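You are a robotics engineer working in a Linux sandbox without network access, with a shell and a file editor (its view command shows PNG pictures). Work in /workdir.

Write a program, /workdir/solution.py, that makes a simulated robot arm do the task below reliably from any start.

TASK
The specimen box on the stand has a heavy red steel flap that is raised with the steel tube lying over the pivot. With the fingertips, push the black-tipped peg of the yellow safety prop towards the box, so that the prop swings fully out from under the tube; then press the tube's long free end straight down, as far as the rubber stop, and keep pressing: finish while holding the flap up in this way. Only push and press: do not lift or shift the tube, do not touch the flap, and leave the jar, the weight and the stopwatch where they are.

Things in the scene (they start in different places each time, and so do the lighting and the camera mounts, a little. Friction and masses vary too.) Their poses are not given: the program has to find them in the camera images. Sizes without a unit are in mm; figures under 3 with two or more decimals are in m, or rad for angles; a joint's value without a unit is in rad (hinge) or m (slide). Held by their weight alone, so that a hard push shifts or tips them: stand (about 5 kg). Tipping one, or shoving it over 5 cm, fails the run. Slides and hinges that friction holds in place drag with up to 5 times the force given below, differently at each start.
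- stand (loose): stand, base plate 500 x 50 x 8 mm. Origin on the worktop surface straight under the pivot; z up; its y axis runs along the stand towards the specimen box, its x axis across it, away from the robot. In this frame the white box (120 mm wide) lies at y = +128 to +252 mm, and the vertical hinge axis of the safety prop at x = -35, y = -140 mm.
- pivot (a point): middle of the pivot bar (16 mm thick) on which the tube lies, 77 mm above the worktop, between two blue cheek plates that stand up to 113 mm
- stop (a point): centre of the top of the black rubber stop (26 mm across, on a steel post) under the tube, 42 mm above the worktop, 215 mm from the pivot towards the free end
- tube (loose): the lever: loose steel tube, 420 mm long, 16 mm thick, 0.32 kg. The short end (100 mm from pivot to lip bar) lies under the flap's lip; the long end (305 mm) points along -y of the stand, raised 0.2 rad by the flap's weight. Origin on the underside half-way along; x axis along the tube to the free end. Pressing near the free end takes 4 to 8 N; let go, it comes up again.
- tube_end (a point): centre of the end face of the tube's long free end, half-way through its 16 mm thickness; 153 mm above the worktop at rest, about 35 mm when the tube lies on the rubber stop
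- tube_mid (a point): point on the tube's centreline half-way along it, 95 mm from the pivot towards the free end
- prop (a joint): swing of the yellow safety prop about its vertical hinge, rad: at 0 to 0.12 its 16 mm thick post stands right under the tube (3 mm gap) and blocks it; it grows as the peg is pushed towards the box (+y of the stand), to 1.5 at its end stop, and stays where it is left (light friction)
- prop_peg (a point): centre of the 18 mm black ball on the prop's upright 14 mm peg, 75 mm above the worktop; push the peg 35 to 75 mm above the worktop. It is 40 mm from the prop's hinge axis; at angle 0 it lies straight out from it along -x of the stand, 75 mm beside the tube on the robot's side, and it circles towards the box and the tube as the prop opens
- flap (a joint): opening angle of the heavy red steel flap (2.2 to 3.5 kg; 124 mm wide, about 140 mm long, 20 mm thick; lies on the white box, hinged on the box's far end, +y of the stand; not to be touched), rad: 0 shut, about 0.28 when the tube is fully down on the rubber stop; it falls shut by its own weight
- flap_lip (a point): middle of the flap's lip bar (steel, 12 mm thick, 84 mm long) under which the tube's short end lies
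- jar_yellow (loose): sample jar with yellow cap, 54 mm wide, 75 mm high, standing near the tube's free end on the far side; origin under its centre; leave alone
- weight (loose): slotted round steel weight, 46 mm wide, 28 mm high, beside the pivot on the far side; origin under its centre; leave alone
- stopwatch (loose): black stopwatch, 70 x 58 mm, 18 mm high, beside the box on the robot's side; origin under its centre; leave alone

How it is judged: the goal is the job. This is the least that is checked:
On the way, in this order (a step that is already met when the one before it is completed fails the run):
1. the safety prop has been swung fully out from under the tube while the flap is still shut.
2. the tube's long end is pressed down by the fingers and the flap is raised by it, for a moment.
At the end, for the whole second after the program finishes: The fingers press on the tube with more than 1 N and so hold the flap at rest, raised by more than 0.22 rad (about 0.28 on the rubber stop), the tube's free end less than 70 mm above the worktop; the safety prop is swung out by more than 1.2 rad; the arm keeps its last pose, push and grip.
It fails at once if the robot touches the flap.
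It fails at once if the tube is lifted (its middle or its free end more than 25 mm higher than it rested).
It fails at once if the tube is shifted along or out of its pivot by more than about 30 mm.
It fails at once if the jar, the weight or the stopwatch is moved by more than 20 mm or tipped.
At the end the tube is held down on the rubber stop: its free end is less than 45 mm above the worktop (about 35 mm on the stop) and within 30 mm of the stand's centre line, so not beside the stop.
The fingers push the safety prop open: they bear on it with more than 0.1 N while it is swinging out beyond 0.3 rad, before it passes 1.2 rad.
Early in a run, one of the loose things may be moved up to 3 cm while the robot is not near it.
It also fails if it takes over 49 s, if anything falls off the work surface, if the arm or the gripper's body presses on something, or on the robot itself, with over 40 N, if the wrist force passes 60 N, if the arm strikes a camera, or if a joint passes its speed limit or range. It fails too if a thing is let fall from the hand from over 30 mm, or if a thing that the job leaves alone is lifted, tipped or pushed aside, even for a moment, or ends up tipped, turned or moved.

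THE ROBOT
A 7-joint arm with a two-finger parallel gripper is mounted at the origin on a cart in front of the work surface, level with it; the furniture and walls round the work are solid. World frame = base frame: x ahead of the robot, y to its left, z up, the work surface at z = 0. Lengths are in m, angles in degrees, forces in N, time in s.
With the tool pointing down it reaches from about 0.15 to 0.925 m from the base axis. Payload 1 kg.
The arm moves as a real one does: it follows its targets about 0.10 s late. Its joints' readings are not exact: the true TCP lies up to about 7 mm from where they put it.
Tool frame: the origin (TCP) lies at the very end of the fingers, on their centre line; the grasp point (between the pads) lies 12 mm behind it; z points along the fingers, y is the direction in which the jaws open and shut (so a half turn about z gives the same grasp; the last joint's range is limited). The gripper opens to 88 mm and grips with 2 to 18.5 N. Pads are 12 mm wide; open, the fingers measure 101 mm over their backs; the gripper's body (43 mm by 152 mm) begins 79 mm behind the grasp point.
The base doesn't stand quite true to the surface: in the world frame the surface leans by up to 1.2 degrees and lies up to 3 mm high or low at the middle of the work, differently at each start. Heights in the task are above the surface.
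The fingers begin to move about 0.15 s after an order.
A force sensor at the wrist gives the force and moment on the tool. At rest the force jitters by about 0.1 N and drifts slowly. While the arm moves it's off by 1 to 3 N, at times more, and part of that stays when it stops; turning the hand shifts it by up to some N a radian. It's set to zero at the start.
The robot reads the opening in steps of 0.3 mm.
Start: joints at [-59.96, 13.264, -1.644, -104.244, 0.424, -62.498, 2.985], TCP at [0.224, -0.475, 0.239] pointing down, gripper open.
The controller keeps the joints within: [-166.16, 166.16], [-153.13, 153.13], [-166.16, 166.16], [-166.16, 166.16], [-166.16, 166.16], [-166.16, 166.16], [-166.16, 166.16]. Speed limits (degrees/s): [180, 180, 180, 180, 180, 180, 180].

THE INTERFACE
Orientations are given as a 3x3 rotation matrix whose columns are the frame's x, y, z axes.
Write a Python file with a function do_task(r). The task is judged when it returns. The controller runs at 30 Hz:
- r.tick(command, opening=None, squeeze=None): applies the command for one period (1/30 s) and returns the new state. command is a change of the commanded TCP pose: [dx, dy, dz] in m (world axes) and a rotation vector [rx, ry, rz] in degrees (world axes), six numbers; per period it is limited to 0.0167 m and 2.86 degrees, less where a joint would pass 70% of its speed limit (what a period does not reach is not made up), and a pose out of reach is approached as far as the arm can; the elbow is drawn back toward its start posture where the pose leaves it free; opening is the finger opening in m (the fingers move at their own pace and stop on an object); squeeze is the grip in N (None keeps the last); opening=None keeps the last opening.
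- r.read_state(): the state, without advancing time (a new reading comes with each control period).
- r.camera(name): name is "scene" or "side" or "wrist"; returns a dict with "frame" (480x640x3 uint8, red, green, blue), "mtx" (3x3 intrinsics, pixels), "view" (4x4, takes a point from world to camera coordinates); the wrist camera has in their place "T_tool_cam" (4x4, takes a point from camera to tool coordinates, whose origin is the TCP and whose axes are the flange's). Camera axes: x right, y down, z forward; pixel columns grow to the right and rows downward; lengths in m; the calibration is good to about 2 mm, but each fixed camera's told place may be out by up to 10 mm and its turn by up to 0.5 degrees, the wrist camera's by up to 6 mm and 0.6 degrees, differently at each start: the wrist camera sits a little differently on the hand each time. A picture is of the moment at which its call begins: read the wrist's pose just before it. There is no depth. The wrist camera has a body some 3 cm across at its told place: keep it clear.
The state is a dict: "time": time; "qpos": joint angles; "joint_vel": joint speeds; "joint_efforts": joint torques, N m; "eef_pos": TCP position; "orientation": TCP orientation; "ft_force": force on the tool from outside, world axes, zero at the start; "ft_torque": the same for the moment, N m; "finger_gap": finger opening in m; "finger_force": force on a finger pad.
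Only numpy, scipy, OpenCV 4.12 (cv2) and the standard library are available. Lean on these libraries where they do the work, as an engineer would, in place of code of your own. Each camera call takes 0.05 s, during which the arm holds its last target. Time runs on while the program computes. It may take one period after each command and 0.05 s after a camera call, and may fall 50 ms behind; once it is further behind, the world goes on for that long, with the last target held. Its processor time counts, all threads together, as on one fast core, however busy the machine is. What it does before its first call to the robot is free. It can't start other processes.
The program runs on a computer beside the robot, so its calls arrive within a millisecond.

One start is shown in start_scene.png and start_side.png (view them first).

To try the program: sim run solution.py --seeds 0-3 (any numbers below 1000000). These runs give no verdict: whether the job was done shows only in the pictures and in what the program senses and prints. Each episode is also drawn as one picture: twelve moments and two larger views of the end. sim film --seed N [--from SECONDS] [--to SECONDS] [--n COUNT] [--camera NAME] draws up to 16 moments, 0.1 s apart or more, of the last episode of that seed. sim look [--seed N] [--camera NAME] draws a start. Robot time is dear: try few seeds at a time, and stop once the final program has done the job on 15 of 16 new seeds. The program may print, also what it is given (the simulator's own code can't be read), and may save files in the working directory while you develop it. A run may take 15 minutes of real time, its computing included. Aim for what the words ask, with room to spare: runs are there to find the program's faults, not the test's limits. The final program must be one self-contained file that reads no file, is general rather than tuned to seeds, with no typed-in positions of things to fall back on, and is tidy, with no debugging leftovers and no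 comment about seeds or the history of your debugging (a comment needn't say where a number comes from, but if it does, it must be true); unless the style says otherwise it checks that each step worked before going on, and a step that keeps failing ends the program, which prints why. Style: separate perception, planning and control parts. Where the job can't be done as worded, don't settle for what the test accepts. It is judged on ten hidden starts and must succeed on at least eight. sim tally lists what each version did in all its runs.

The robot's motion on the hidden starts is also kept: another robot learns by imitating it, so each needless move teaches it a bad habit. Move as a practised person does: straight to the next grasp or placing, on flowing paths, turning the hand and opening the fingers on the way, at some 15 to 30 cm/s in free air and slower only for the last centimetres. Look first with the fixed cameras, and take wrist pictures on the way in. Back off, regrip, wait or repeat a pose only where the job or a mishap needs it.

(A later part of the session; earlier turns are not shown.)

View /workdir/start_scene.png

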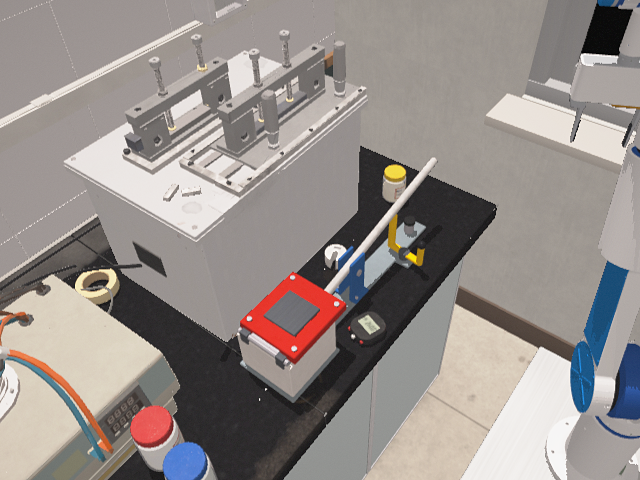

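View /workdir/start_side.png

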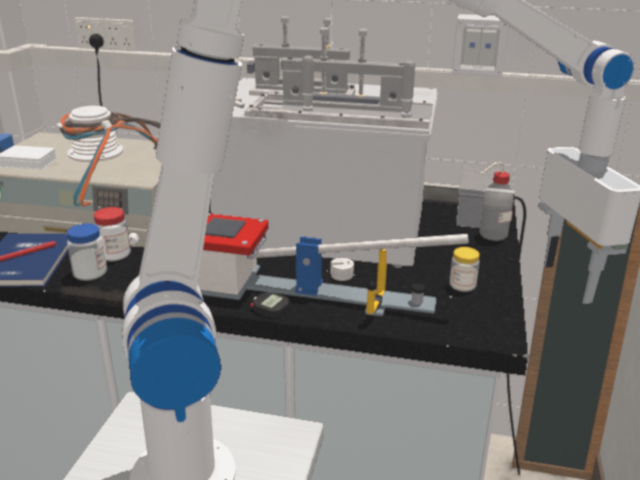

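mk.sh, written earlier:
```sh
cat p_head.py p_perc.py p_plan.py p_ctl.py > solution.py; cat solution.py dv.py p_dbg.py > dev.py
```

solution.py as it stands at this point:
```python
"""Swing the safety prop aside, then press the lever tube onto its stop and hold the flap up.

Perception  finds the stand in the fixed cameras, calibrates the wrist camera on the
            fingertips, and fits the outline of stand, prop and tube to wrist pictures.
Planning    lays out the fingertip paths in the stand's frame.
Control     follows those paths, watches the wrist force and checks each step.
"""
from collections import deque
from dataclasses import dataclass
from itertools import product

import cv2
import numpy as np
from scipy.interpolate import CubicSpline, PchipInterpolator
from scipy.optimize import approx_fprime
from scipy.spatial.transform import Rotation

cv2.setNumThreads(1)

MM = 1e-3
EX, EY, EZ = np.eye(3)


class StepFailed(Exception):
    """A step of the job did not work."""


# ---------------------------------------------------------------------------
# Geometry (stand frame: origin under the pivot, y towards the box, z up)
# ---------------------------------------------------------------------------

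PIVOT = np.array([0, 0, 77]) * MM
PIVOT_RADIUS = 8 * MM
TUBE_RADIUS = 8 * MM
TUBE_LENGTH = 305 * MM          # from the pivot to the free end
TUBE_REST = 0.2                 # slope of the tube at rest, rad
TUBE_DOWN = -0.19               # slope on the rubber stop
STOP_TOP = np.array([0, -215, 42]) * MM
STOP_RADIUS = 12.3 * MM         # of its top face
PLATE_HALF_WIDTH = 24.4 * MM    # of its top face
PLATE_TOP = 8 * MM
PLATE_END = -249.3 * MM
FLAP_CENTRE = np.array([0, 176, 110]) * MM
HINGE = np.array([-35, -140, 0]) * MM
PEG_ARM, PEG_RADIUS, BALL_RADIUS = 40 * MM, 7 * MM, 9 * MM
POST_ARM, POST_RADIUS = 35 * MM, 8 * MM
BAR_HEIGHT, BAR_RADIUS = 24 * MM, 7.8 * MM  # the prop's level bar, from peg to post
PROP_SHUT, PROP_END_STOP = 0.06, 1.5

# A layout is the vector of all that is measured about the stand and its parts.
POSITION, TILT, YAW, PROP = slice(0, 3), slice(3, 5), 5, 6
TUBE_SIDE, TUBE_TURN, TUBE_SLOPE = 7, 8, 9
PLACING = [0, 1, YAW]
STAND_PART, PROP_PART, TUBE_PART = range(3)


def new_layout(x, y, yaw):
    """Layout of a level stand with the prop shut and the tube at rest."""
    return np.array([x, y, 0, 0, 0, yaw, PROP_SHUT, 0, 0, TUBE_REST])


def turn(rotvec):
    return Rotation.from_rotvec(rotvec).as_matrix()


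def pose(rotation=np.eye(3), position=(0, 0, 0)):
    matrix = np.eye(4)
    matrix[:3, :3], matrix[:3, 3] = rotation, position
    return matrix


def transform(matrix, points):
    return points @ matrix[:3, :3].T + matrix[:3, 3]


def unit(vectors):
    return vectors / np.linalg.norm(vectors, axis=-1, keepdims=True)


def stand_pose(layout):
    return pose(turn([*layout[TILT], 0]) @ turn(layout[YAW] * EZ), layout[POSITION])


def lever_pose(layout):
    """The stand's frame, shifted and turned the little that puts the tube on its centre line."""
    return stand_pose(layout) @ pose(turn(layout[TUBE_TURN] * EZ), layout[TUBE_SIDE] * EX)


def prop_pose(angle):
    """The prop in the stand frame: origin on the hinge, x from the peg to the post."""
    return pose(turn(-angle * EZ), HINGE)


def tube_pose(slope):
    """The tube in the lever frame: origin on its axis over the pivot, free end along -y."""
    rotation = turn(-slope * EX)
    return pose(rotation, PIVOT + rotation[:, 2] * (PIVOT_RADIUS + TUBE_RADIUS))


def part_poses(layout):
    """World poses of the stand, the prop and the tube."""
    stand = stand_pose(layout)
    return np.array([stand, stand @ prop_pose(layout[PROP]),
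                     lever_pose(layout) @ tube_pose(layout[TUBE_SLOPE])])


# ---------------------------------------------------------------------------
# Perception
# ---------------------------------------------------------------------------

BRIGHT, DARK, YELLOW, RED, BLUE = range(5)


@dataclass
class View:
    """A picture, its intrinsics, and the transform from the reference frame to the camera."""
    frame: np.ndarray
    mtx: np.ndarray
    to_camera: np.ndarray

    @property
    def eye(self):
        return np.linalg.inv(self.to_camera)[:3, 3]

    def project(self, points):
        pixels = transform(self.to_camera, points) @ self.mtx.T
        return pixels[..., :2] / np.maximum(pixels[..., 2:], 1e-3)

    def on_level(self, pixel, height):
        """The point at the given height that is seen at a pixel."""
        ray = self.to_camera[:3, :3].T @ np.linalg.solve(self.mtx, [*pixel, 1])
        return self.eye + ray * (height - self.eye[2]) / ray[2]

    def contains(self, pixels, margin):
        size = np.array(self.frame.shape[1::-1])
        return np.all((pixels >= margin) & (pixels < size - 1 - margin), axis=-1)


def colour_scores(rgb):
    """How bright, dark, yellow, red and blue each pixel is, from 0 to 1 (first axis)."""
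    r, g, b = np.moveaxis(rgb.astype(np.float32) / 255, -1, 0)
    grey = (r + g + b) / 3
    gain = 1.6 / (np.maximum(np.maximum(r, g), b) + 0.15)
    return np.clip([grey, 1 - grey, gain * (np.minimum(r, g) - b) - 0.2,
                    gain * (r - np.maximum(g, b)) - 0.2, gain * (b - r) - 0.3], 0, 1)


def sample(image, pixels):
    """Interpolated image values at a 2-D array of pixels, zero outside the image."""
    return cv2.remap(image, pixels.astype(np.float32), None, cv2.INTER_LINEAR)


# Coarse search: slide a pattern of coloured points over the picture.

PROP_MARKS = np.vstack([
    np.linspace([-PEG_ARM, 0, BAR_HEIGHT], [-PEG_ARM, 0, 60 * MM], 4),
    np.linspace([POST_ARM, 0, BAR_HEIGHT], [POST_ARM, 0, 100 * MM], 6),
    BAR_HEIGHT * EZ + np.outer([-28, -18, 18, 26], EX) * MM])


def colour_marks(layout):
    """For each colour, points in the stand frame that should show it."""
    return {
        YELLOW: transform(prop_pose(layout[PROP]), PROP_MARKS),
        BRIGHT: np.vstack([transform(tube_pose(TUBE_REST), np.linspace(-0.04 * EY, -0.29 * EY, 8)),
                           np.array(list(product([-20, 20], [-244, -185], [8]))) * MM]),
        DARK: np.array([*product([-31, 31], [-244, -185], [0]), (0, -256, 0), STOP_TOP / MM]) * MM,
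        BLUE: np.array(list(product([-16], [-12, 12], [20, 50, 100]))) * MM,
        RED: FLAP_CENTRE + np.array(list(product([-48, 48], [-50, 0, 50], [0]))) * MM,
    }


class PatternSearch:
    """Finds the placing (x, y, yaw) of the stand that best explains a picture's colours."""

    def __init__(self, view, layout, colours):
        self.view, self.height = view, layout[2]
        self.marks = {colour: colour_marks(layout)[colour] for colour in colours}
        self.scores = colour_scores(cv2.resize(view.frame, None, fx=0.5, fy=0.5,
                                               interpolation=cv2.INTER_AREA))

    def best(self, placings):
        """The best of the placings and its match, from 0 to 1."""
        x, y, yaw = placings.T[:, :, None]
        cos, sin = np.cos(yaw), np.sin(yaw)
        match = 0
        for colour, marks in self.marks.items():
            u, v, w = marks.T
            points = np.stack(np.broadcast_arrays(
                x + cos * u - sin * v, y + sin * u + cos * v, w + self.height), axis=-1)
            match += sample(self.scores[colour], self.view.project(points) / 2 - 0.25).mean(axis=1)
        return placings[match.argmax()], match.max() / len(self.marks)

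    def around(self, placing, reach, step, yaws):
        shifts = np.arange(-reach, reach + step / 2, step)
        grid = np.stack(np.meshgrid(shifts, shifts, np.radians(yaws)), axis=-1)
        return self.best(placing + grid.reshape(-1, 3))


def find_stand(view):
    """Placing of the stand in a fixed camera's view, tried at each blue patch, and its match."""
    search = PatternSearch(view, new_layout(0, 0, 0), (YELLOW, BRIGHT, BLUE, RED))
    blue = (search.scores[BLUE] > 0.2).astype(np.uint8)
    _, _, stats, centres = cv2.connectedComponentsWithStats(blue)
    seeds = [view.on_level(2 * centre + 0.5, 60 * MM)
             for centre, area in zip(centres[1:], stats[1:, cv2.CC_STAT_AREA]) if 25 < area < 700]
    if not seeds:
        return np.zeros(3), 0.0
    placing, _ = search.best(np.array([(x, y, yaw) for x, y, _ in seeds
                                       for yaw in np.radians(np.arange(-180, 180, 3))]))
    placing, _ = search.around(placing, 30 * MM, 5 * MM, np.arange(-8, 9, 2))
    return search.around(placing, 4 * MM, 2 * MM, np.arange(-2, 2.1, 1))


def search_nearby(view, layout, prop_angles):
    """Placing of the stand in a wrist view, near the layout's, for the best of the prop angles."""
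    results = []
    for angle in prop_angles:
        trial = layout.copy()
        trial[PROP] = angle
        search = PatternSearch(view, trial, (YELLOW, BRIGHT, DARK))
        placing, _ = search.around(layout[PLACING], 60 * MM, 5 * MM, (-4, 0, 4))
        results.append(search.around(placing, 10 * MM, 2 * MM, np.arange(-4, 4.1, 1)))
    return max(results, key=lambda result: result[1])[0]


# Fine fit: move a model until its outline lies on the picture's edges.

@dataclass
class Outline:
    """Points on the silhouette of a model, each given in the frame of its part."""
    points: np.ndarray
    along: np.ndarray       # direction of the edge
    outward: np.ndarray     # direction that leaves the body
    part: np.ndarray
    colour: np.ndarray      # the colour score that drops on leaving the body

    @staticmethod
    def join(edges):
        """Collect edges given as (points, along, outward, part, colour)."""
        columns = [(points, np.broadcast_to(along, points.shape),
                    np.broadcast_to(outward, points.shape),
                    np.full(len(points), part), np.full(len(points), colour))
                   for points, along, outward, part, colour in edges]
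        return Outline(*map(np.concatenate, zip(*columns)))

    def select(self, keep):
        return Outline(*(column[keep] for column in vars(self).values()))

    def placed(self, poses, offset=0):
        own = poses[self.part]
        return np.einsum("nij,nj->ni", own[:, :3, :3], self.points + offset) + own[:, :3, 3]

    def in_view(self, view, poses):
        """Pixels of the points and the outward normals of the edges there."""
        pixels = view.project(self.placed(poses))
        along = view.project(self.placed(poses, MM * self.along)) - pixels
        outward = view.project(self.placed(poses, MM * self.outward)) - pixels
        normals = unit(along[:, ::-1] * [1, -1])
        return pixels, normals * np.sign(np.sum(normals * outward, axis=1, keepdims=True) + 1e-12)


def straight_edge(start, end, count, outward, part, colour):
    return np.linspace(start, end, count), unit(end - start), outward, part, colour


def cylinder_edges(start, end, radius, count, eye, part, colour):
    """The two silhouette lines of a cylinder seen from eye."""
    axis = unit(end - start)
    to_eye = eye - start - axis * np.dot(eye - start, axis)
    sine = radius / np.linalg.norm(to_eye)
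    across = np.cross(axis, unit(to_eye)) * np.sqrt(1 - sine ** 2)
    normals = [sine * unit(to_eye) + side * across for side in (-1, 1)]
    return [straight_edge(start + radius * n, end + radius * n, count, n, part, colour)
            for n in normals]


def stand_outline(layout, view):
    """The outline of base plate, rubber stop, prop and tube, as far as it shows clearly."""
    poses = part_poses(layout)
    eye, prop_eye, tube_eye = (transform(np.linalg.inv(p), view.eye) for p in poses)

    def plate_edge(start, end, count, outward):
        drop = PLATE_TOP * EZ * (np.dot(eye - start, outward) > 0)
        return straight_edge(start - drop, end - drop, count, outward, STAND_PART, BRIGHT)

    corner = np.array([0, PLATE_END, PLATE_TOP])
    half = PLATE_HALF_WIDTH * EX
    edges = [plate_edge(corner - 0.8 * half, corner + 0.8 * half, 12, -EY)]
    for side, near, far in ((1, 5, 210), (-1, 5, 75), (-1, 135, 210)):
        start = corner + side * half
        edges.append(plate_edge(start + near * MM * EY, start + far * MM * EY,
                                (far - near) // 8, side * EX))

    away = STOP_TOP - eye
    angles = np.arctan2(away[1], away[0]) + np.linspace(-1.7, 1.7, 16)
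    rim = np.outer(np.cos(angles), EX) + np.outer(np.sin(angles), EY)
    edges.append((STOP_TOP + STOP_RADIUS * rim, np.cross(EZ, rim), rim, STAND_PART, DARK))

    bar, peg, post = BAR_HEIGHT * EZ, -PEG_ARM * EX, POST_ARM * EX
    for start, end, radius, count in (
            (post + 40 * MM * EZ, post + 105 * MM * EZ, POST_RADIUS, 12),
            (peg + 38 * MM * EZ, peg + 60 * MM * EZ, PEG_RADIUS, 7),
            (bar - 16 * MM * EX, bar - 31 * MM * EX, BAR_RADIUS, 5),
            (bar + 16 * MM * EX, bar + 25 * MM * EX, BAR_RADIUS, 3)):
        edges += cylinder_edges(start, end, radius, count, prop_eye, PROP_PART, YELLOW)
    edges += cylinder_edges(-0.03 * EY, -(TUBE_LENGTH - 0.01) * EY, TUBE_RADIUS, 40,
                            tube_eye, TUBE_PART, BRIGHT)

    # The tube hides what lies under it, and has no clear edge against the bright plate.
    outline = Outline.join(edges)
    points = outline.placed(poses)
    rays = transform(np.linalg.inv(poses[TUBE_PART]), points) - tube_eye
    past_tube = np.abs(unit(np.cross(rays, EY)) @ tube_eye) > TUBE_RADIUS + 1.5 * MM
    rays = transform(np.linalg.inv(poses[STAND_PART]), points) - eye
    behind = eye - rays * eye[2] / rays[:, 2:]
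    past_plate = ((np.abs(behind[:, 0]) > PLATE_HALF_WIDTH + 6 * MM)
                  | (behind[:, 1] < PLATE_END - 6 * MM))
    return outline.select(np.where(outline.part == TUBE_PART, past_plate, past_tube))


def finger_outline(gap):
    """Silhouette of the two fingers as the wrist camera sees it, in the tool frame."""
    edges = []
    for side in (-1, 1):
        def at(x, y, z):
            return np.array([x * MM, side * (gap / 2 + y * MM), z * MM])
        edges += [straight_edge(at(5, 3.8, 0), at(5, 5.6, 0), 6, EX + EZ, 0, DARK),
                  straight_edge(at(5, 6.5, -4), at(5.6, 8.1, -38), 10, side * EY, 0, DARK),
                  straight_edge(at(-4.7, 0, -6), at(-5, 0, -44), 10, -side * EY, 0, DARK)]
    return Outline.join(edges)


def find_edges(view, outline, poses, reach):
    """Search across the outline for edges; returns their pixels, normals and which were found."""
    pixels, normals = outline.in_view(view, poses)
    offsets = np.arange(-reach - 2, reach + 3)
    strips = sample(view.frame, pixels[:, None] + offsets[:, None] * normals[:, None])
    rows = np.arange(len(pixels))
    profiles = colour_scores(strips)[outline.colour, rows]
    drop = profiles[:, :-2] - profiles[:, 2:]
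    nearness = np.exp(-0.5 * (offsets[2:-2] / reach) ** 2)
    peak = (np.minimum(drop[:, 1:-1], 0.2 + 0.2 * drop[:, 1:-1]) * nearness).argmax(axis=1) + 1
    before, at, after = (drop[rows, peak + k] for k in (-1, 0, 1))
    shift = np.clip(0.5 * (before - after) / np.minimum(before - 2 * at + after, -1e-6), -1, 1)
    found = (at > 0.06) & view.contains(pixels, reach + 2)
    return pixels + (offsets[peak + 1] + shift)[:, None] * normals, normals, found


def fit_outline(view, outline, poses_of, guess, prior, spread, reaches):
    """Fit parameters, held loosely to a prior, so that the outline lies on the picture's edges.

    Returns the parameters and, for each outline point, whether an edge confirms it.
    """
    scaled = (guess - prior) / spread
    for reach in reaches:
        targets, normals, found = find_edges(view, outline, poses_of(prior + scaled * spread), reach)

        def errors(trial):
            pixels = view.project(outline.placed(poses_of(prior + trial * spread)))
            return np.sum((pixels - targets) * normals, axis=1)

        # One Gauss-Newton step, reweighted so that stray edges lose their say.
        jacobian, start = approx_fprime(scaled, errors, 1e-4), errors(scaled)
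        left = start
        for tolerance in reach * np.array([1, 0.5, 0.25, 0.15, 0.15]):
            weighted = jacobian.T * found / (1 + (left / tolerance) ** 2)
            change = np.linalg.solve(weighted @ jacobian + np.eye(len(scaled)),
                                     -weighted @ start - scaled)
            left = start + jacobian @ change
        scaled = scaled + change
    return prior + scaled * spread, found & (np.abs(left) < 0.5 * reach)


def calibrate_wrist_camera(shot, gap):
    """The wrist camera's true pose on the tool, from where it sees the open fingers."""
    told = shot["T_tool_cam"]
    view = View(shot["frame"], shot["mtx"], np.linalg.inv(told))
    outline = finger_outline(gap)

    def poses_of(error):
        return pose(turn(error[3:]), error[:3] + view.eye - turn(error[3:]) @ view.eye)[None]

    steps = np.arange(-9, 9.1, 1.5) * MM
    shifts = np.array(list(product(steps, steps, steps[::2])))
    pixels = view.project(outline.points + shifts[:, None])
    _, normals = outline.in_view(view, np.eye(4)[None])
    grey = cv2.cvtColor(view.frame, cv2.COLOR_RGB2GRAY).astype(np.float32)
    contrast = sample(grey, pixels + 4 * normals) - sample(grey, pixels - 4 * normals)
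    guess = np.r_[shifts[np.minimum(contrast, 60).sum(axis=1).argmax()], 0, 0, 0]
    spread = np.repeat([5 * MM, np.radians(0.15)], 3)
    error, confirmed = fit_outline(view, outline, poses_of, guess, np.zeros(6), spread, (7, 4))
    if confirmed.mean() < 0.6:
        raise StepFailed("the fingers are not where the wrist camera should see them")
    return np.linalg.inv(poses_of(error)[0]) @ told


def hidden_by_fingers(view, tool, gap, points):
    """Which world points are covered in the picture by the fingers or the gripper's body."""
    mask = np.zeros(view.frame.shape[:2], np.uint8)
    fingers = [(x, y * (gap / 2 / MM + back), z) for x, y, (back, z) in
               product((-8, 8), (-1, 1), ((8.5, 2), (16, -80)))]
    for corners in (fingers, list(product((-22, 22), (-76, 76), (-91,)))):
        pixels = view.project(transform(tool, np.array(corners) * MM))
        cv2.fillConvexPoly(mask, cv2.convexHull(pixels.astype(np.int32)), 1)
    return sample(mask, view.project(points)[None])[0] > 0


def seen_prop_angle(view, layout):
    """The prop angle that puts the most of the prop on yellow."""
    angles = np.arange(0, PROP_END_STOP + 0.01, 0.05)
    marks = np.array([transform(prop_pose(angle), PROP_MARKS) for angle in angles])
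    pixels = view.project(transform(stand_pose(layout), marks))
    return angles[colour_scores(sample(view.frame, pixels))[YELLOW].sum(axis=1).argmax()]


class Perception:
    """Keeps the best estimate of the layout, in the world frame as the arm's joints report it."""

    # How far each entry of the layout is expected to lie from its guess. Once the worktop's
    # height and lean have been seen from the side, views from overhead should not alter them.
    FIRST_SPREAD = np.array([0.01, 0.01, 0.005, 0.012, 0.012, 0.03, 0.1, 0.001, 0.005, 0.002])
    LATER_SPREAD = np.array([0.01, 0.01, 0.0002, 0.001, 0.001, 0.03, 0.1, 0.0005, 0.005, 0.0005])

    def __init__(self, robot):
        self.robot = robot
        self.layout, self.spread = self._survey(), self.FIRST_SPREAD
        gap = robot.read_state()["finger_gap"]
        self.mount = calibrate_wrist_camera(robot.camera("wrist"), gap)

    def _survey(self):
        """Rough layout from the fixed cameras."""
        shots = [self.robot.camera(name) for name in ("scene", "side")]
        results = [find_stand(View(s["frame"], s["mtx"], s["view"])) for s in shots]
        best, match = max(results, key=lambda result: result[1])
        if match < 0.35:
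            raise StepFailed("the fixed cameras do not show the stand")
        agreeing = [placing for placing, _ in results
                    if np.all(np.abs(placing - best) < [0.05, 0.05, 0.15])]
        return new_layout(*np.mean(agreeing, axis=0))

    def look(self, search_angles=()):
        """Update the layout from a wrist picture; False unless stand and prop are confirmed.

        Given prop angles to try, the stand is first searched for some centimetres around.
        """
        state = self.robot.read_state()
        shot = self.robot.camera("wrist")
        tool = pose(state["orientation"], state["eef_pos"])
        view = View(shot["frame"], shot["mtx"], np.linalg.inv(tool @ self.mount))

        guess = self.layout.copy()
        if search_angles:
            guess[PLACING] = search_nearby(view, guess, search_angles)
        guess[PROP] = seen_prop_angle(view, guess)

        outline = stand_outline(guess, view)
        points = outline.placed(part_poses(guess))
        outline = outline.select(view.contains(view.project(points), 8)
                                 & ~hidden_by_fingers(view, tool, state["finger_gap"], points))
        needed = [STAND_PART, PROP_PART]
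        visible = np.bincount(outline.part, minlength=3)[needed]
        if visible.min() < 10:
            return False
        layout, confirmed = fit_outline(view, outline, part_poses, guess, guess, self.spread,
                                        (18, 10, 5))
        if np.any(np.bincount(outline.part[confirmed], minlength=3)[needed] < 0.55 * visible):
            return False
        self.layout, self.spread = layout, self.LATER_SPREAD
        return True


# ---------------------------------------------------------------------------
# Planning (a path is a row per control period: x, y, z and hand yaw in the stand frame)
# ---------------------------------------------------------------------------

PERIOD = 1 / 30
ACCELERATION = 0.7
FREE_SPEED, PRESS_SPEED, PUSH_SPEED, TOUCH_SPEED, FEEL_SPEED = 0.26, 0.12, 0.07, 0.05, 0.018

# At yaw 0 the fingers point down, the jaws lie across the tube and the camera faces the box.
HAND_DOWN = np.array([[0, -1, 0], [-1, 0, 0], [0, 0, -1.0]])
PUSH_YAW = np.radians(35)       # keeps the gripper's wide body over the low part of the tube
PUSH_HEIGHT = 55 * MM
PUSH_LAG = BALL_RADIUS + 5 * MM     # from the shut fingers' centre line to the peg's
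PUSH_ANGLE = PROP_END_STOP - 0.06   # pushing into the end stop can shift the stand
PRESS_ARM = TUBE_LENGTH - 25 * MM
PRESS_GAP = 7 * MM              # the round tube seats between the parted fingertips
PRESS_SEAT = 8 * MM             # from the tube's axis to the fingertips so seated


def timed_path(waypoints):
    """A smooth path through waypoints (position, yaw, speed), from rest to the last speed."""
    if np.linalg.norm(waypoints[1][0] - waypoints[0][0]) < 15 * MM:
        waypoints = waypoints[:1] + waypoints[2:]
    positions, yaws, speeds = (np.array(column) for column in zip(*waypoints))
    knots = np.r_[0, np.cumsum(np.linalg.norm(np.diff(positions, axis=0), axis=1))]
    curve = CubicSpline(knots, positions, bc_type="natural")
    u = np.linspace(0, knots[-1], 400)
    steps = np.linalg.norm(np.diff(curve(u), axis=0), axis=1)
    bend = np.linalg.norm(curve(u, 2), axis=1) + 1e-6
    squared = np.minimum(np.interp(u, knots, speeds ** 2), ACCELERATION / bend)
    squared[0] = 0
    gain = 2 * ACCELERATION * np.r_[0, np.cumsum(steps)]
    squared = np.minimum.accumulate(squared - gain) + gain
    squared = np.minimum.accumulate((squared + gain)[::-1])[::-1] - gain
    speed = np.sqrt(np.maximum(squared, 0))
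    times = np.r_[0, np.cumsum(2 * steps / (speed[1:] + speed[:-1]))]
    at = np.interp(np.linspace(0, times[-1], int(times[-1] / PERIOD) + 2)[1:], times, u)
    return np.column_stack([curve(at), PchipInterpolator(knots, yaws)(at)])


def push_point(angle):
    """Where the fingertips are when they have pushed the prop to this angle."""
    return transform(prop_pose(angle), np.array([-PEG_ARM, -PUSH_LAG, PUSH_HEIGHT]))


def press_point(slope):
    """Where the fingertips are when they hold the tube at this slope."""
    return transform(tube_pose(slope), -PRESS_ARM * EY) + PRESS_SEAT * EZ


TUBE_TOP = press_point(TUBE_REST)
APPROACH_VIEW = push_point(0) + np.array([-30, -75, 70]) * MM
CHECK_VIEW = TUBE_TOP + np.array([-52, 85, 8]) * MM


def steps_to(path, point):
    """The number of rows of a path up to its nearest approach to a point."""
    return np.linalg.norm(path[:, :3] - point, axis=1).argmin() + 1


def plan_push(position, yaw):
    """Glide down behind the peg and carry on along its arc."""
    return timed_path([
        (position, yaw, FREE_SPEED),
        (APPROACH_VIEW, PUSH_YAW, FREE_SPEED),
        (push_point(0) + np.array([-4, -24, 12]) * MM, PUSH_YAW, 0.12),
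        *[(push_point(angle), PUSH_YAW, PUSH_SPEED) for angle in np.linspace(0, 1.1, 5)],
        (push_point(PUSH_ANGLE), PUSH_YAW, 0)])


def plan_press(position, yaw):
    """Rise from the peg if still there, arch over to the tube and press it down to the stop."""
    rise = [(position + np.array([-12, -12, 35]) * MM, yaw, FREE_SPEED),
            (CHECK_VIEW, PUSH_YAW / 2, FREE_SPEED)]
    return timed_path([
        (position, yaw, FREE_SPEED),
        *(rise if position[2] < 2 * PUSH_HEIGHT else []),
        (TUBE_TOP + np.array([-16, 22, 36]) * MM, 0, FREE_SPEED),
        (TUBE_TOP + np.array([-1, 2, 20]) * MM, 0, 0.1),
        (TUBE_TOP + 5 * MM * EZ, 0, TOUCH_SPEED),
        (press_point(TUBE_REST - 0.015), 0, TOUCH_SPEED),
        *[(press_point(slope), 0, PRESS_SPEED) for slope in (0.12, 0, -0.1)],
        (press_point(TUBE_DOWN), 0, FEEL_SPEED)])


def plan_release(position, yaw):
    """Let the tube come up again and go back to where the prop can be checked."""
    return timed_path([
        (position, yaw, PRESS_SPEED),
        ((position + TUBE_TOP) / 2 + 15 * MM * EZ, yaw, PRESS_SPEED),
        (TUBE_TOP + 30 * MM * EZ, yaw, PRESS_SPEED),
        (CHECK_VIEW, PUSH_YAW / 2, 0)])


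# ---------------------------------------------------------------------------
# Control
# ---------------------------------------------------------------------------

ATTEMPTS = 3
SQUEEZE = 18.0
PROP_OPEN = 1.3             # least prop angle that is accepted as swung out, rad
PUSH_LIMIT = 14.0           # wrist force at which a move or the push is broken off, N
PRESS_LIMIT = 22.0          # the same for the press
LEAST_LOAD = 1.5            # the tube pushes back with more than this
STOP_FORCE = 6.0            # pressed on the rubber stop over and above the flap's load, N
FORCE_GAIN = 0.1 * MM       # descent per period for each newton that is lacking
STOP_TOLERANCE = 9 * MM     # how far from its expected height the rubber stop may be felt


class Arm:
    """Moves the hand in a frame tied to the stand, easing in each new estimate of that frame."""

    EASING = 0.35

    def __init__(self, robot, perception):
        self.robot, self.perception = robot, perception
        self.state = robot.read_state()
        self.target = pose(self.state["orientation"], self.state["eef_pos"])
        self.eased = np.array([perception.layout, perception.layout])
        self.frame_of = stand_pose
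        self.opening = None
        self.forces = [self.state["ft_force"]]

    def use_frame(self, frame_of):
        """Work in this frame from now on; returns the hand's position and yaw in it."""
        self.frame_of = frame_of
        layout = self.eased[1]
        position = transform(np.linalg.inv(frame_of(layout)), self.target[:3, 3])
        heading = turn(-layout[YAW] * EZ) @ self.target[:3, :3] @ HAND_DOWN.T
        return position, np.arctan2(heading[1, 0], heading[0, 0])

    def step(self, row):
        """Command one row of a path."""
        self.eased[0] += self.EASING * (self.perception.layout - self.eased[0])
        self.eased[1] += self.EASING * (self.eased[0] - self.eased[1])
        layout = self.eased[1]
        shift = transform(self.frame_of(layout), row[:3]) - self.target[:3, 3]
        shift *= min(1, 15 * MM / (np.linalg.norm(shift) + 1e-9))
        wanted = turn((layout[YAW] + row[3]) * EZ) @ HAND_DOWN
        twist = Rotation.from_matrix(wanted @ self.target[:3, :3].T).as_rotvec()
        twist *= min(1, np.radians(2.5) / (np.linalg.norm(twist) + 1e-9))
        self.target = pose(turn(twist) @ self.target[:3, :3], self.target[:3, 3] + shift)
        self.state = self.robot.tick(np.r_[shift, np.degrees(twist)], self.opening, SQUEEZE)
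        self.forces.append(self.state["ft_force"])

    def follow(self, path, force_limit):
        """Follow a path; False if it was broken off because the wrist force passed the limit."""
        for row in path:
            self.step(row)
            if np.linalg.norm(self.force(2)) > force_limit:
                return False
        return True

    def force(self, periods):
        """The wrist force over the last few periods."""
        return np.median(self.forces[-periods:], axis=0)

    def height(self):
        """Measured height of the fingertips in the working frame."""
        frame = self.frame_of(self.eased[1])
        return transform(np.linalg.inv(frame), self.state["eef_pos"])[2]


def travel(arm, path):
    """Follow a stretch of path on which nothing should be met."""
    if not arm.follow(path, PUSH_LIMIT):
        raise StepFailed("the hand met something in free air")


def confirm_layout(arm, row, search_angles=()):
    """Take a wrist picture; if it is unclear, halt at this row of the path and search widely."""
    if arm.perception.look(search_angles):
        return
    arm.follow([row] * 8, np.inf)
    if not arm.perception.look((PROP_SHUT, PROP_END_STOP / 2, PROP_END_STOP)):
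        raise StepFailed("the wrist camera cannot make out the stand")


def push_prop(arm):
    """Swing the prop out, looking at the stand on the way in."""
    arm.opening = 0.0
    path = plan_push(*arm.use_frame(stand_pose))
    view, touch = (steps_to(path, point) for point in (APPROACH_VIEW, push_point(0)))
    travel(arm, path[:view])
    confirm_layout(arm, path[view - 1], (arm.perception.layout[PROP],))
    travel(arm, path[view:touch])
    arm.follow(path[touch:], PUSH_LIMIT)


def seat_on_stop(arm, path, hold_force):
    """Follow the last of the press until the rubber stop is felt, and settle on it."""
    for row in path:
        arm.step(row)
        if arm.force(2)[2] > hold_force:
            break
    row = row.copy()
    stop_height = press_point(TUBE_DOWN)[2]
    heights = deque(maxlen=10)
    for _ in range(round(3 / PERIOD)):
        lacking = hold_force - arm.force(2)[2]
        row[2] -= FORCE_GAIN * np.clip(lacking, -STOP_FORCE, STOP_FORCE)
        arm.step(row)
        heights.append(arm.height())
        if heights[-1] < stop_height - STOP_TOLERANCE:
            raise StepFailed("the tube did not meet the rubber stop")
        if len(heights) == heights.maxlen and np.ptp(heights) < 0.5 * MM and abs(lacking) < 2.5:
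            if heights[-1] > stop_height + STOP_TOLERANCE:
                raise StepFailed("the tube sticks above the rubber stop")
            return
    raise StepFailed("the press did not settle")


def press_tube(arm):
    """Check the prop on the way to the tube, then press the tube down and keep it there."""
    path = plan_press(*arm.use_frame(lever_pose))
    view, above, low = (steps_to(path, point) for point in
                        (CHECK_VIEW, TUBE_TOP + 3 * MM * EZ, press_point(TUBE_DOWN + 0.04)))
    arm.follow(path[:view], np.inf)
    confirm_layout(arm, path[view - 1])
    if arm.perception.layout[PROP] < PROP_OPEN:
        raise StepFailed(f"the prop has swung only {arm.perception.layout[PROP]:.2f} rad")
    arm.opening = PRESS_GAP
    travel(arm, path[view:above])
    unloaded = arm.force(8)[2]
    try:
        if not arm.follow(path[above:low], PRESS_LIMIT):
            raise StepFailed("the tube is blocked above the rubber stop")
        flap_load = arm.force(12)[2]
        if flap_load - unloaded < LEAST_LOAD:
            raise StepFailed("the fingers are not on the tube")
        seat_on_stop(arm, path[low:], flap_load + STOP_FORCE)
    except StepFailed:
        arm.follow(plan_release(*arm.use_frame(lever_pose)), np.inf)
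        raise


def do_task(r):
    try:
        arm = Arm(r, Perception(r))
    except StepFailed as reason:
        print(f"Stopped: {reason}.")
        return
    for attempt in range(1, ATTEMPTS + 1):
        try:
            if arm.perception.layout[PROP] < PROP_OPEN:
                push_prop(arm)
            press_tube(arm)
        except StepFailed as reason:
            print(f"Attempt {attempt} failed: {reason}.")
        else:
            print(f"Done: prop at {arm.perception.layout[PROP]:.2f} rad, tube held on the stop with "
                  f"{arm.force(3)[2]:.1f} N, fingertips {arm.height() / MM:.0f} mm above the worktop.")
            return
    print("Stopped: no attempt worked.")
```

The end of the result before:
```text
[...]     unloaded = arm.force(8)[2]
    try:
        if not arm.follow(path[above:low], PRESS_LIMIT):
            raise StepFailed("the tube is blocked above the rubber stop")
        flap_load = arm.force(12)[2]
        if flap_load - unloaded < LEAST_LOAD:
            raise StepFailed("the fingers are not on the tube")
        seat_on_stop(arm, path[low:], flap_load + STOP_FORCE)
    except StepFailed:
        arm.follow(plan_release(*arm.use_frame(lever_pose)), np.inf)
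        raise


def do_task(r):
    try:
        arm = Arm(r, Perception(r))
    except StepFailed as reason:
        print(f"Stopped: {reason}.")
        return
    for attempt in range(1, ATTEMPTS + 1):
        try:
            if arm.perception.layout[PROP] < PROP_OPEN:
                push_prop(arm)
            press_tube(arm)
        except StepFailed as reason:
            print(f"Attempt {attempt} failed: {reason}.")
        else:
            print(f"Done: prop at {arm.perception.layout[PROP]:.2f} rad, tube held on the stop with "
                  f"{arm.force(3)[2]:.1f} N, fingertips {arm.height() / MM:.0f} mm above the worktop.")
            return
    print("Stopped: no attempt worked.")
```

```bash
cd /workdir; python3 - <<'E'
def rep(s,a,b):
    assert s.count(a)==1,a
    return s.replace(a,b)
s=open('solution.py').read()
s=rep(s,'''    seeds = [view.on_level(2 * centre + 0.5, 60 * MM)
             for centre, area in zip(centres[1:], stats[1:, cv2.CC_STAT_AREA]) if 25 < area < 700]
    if not seeds:''','''    cheeks = [view.on_level(2 * centre + 0.5, 60 * MM)
              for centre, area in zip(centres[1:], stats[1:, cv2.CC_STAT_AREA]) if 25 < area < 700]
    if not cheeks:''')
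s=rep(s,"for x, y, _ in seeds","for x, y, _ in cheeks")
s=rep(s,'''        targets, normals, found = find_edges(view, outline, poses_of(prior + scaled * spread), reach)
''','''        poses = poses_of(prior + scaled * spread)
        targets, normals, found = find_edges(view, outline, poses, reach)
''')
s=rep(s,'''            print(f"Done: prop at {arm.perception.layout[PROP]:.2f} rad, tube held on the stop with "
                  f"{arm.force(3)[2]:.1f} N, fingertips {arm.height() / MM:.0f} mm above the worktop.")
''','''            print(f"Done: prop at {arm.perception.layout[PROP]:.2f} rad, "
                  f"tube held on the stop with {arm.force(3)[2]:.1f} N, "
                  f"fingertips {arm.height() / MM:.0f} mm above the worktop.")
''')
s=rep(s,'''    def around(self, placing, reach, step, yaws):
''','''    def around(self, placing, reach, step, yaws):
        """The same on a grid of shifts and turns (in degrees) about a placing."""
''')
s=rep(s,'''    def placed(self, poses, offset=0):
''','''    def placed(self, poses, offset=0):
        """The points, carried by the poses of their parts."""
''')
s=rep(s,'''def do_task(r):
''','''def do_task(r):
    """Do the job, taking up again at the step that failed."""
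''')
open('solution.py','w').write(s)
E
sim run solution.py --seeds 100-107 | grep -v "printed:"
```

```text
seed 100: ran (8.08 s)
  peaks (forces smoothed over 0.04 s; joint_speed as a share of its limit): {'wrist_N': 14.75, 'joint_speed': 0.26}
    Done: prop at 1.46 rad, tube held on the stop with 12.6 N, fingertips 50 mm above the worktop.
seed 101: ran (8.08 s)
  peaks (forces smoothed over 0.04 s; joint_speed as a share of its limit): {'wrist_N': 15.04, 'joint_speed': 0.26}
    Done: prop at 1.41 rad, tube held on the stop with 11.9 N, fingertips 50 mm above the worktop.
seed 102: ran (7.98 s)
  peaks (forces smoothed over 0.04 s; joint_speed as a share of its limit): {'wrist_N': 14.41, 'joint_speed': 0.26}
    Done: prop at 1.40 rad, tube held on the stop with 12.5 N, fingertips 48 mm above the worktop.
seed 103: ran (7.95 s)
  peaks (forces smoothed over 0.04 s; joint_speed as a share of its limit): {'wrist_N': 13.01, 'joint_speed': 0.29}
    Done: prop at 1.44 rad, tube held on the stop with 11.0 N, fingertips 49 mm above the worktop.
seed 104: ran (8.12 s)
  peaks (forces smoothed over 0.04 s; joint_speed as a share of its limit): {'wrist_N': 13.91, 'joint_speed': 0.24}
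    Done: prop at 1.40 rad, tube held on the stop with 12.4 N, fingertips 48 mm above the worktop.
seed 105: ran (7.88 s, 0.1 s of it while the program computed)
  peaks (forces smoothed over 0.04 s; joint_speed as a share of its limit): {'wrist_N': 14.72, 'joint_speed': 0.28}
    Done: prop at 1.41 rad, tube held on the stop with 11.1 N, fingertips 50 mm above the worktop.
seed 106: ran (8.17 s, 0.06 s of it while the program computed)
  peaks (forces smoothed over 0.04 s; joint_speed as a share of its limit): {'wrist_N': 15.4, 'joint_speed': 0.29}
    Done: prop at 1.48 rad, tube held on the stop with 14.5 N, fingertips 45 mm above the worktop.
seed 107: ran (8.08 s)
  peaks (forces smoothed over 0.04 s; joint_speed as a share of its limit): {'wrist_N': 14.14, 'joint_speed': 0.27}
    Done: prop at 1.45 rad, tube held on the stop with 13.2 N, fingertips 48 mm above the worktop.
seed 100 drawn, picture: /workdir/pics/film_28_100.png
seed 101 drawn, picture: /workdir/pics/film_28_101.png
seed 102 drawn, picture: /workdir/pics/film_28_102.png
seed 103 drawn, picture: /workdir/pics/film_28_103.png
seed 104 drawn, picture: /workdir/pics/film_28_104.png
seed 105 drawn, picture: /workdir/pics/film_28_105.png
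seed 106 drawn, picture: /workdir/pics/film_28_106.png
seed 107 drawn, picture: /workdir/pics/film_28_107.png
8 run
```

```bash
cd /workdir; sim run solution.py --seeds 108-115 | grep -v -E "printed:|drawn"; python3 - <<'E'
import cv2,glob,numpy as np
E=[];D=[]
for s in range(100,116):
    a=cv2.imread(glob.glob(f'pics/film_*_{s}.png')[0])
    e=np.hstack([a[880:1050,270:430],a[850:1020,770:1110]]);cv2.putText(e,str(s),(2,14),0,.5,(0,255,255));E.append(e)
    f,l=a[55:200,100:250],a[505:650,1000:1150]
    D.append(cv2.resize(np.hstack([l,cv2.convertScaleAbs(cv2.absdiff(f,l),alpha=2)]),(500,242),interpolation=cv2.INTER_CUBIC))
g=lambda L:np.vstack([np.hstack(L[i:i+4]) for i in range(0,16,4)])
cv2.imwrite('d/z.png',g(E));cv2.imwrite('d/w.png',g(D))
E
sim tally | tail -8
```

View /workdir/d/z.png

View /workdir/d/w.png

```text
seed 108: ran (8.17 s, 0.05 s of it while the program computed)
  peaks (forces smoothed over 0.04 s; joint_speed as a share of its limit): {'wrist_N': 14.69, 'joint_speed': 0.24}
    Done: prop at 1.47 rad, tube held on the stop with 11.2 N, fingertips 48 mm above the worktop.
seed 109: ran (7.98 s)
  peaks (forces smoothed over 0.04 s; joint_speed as a share of its limit): {'wrist_N': 14.4, 'joint_speed': 0.28}
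    Done: prop at 1.48 rad, tube held on the stop with 12.0 N, fingertips 48 mm above the worktop.
seed 110: ran (7.98 s)
  peaks (forces smoothed over 0.04 s; joint_speed as a share of its limit): {'wrist_N': 13.31, 'joint_speed': 0.28}
    Done: prop at 1.47 rad, tube held on the stop with 11.5 N, fingertips 48 mm above the worktop.
seed 111: ran (7.97 s, 0.05 s of it while the program computed)
  peaks (forces smoothed over 0.04 s; joint_speed as a share of its limit): {'wrist_N': 14.89, 'joint_speed': 0.28}
    Done: prop at 1.41 rad, tube held on the stop with 12.7 N, fingertips 49 mm above the worktop.
seed 112: ran (8.18 s, 0.07 s of it while the program computed)
  peaks (forces smoothed over 0.04 s; joint_speed as a share of its limit): {'wrist_N': 14.53, 'joint_speed': 0.24}
    Done: prop at 1.41 rad, tube held on the stop with 11.5 N, fingertips 48 mm above the worktop.
seed 113: ran (7.85 s)
  peaks (forces smoothed over 0.04 s; joint_speed as a share of its limit): {'wrist_N': 13.41, 'joint_speed': 0.28}
    Done: prop at 1.40 rad, tube held on the stop with 11.4 N, fingertips 48 mm above the worktop.
seed 114: ran (7.95 s)
  peaks (forces smoothed over 0.04 s; joint_speed as a share of its limit): {'wrist_N': 15.13, 'joint_speed': 0.27}
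    Done: prop at 1.44 rad, tube held on the stop with 12.8 N, fingertips 48 mm above the worktop.
seed 115: ran (8.25 s)
  peaks (forces smoothed over 0.04 s; joint_speed as a share of its limit): {'wrist_N': 14.52, 'joint_speed': 0.24}
    Done: prop at 1.47 rad, tube held on the stop with 13.9 N, fingertips 47 mm above the worktop.
8 run
version 1, grab.py: 8 runs, on seeds 0-7; peak wrist force 0 N, highest fall 0 mm, largest shift of a thing to be left alone 0 mm
version 2, grab2.py: 1 runs, on seeds 1; peak wrist force 0 N, highest fall 0 mm, largest shift of a thing to be left alone 0 mm
version 3, dev.py: 1 runs, on seeds 1; peak wrist force 12 N, highest fall 0 mm, largest shift of a thing to be left alone 0 mm
version 4, dev.py: 4 runs, on seeds 2-5; peak wrist force 22 N, highest fall 0 mm, largest shift of a thing to be left alone 0 mm
version 5, dev.py: 4 runs, on seeds 4-7; peak wrist force 15 N, highest fall 0 mm, largest shift of a thing to be left alone 0 mm
version 6, fA.py: 1 runs, on seeds 8; peak wrist force 15 N, highest fall 0 mm, largest shift of a thing to be left alone 0 mm
version 7, fB.py: 1 runs, on seeds 8; peak wrist force 14 N, highest fall 0 mm, largest shift of a thing to be left alone 0 mm
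version 8, solution.py as it stands: 16 runs, on seeds 100-115; peak wrist force 15 N, highest fall 0 mm, largest shift of a thing to be left alone 0 mm
```

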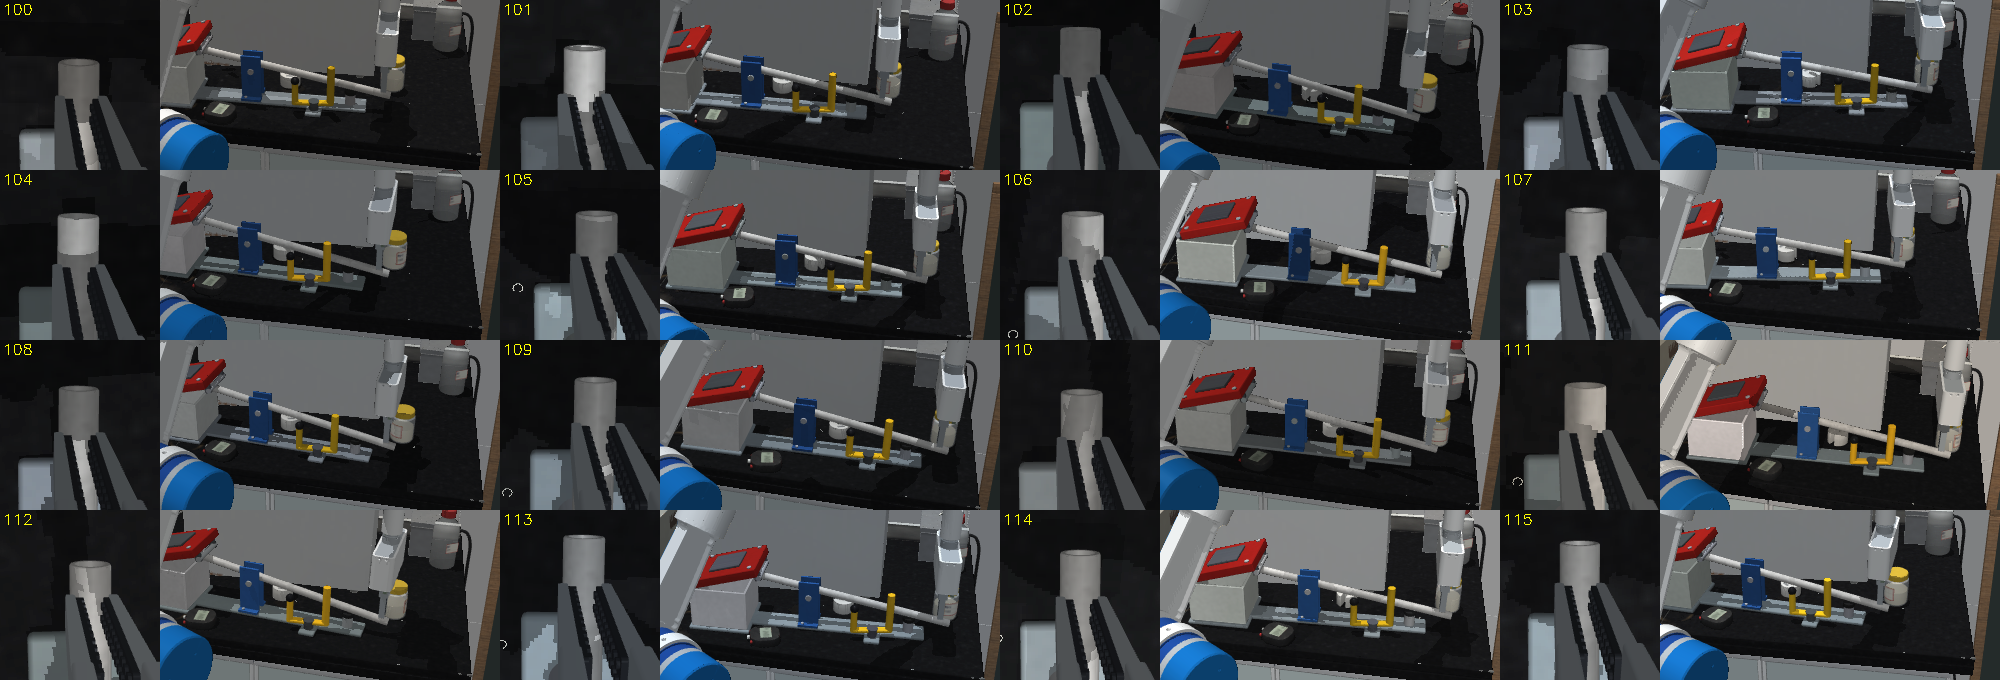

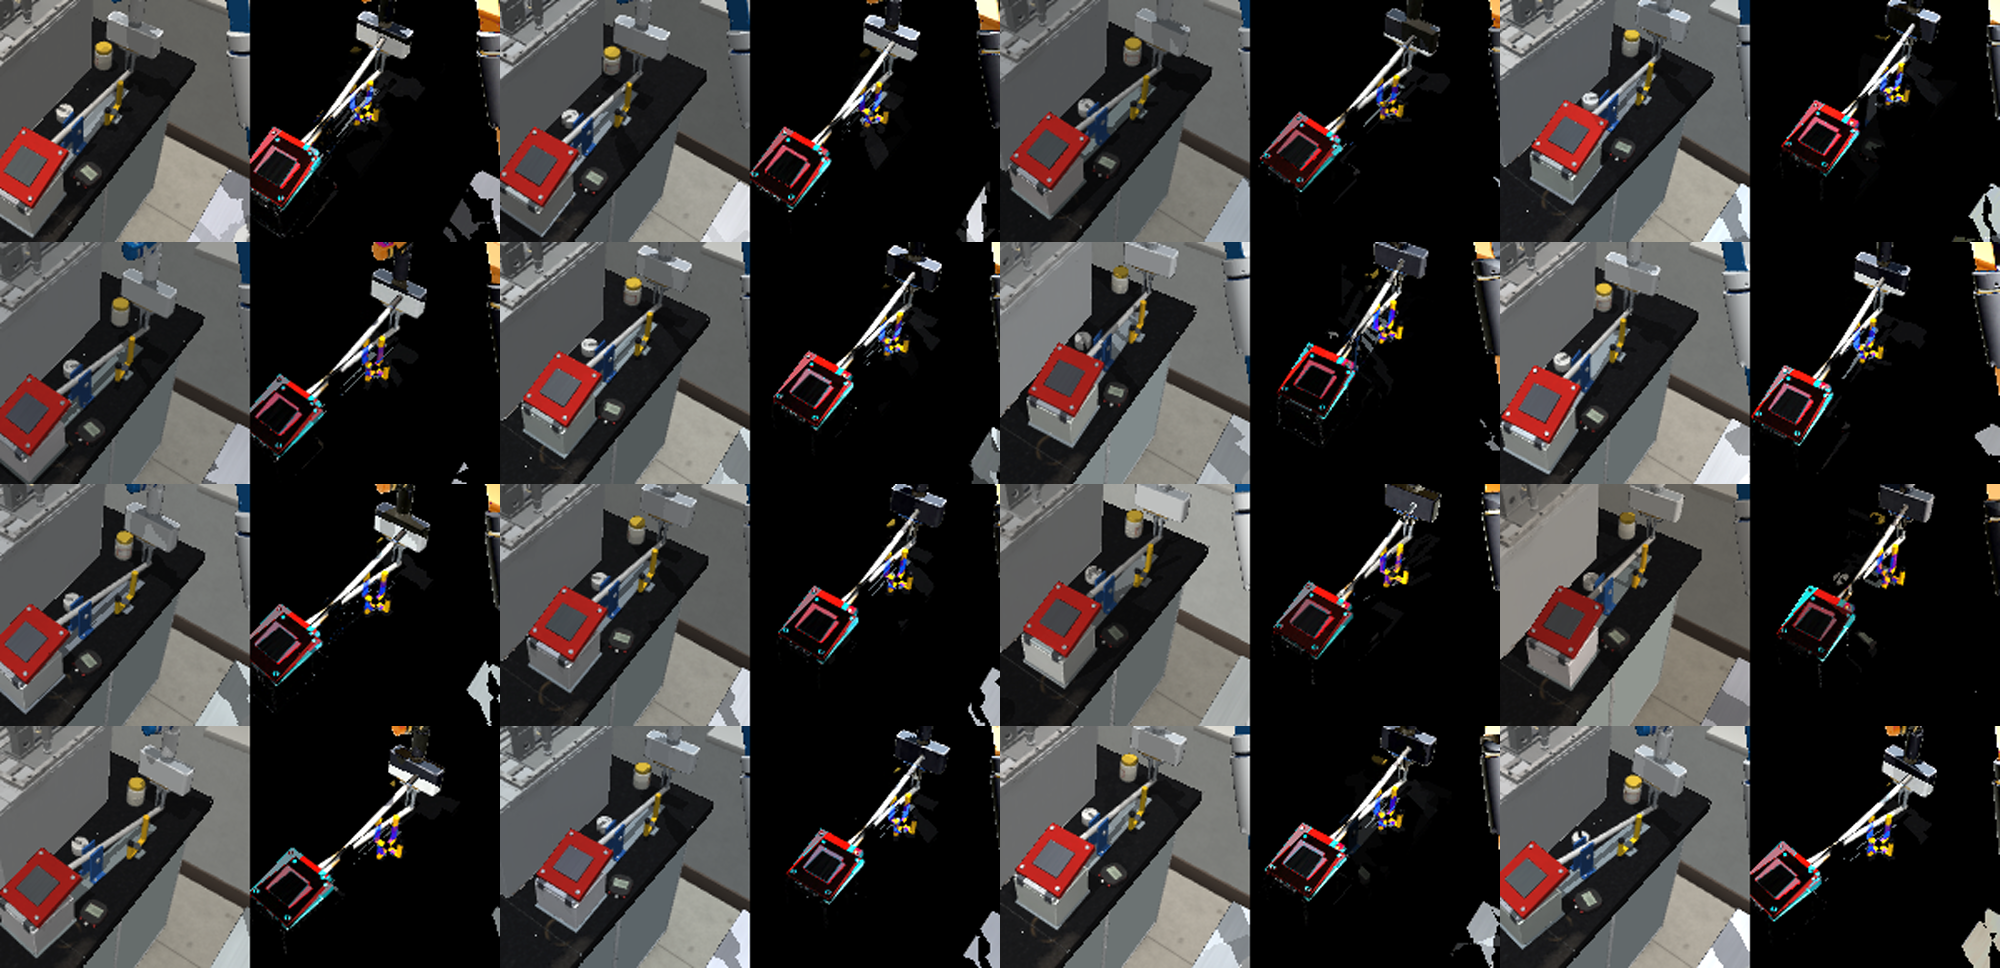

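```bash
cd /workdir; mkdir -p dev && mv d p_*.py t?.py m*.py mk.sh grab*.py dev.py dv.py fA.py fB.py v.py pl.py dev/; ls; grep -n -i -E "seed|open\(|pickle" solution.py; sim tally | tail -1
```

```text
dev
pics
solution.py
start_scene.png
start_side.png
version 8, solution.py as it stands: 16 runs, on seeds 100-115; peak wrist force 15 N, highest fall 0 mm, largest shift of a thing to be left alone 0 mm
```

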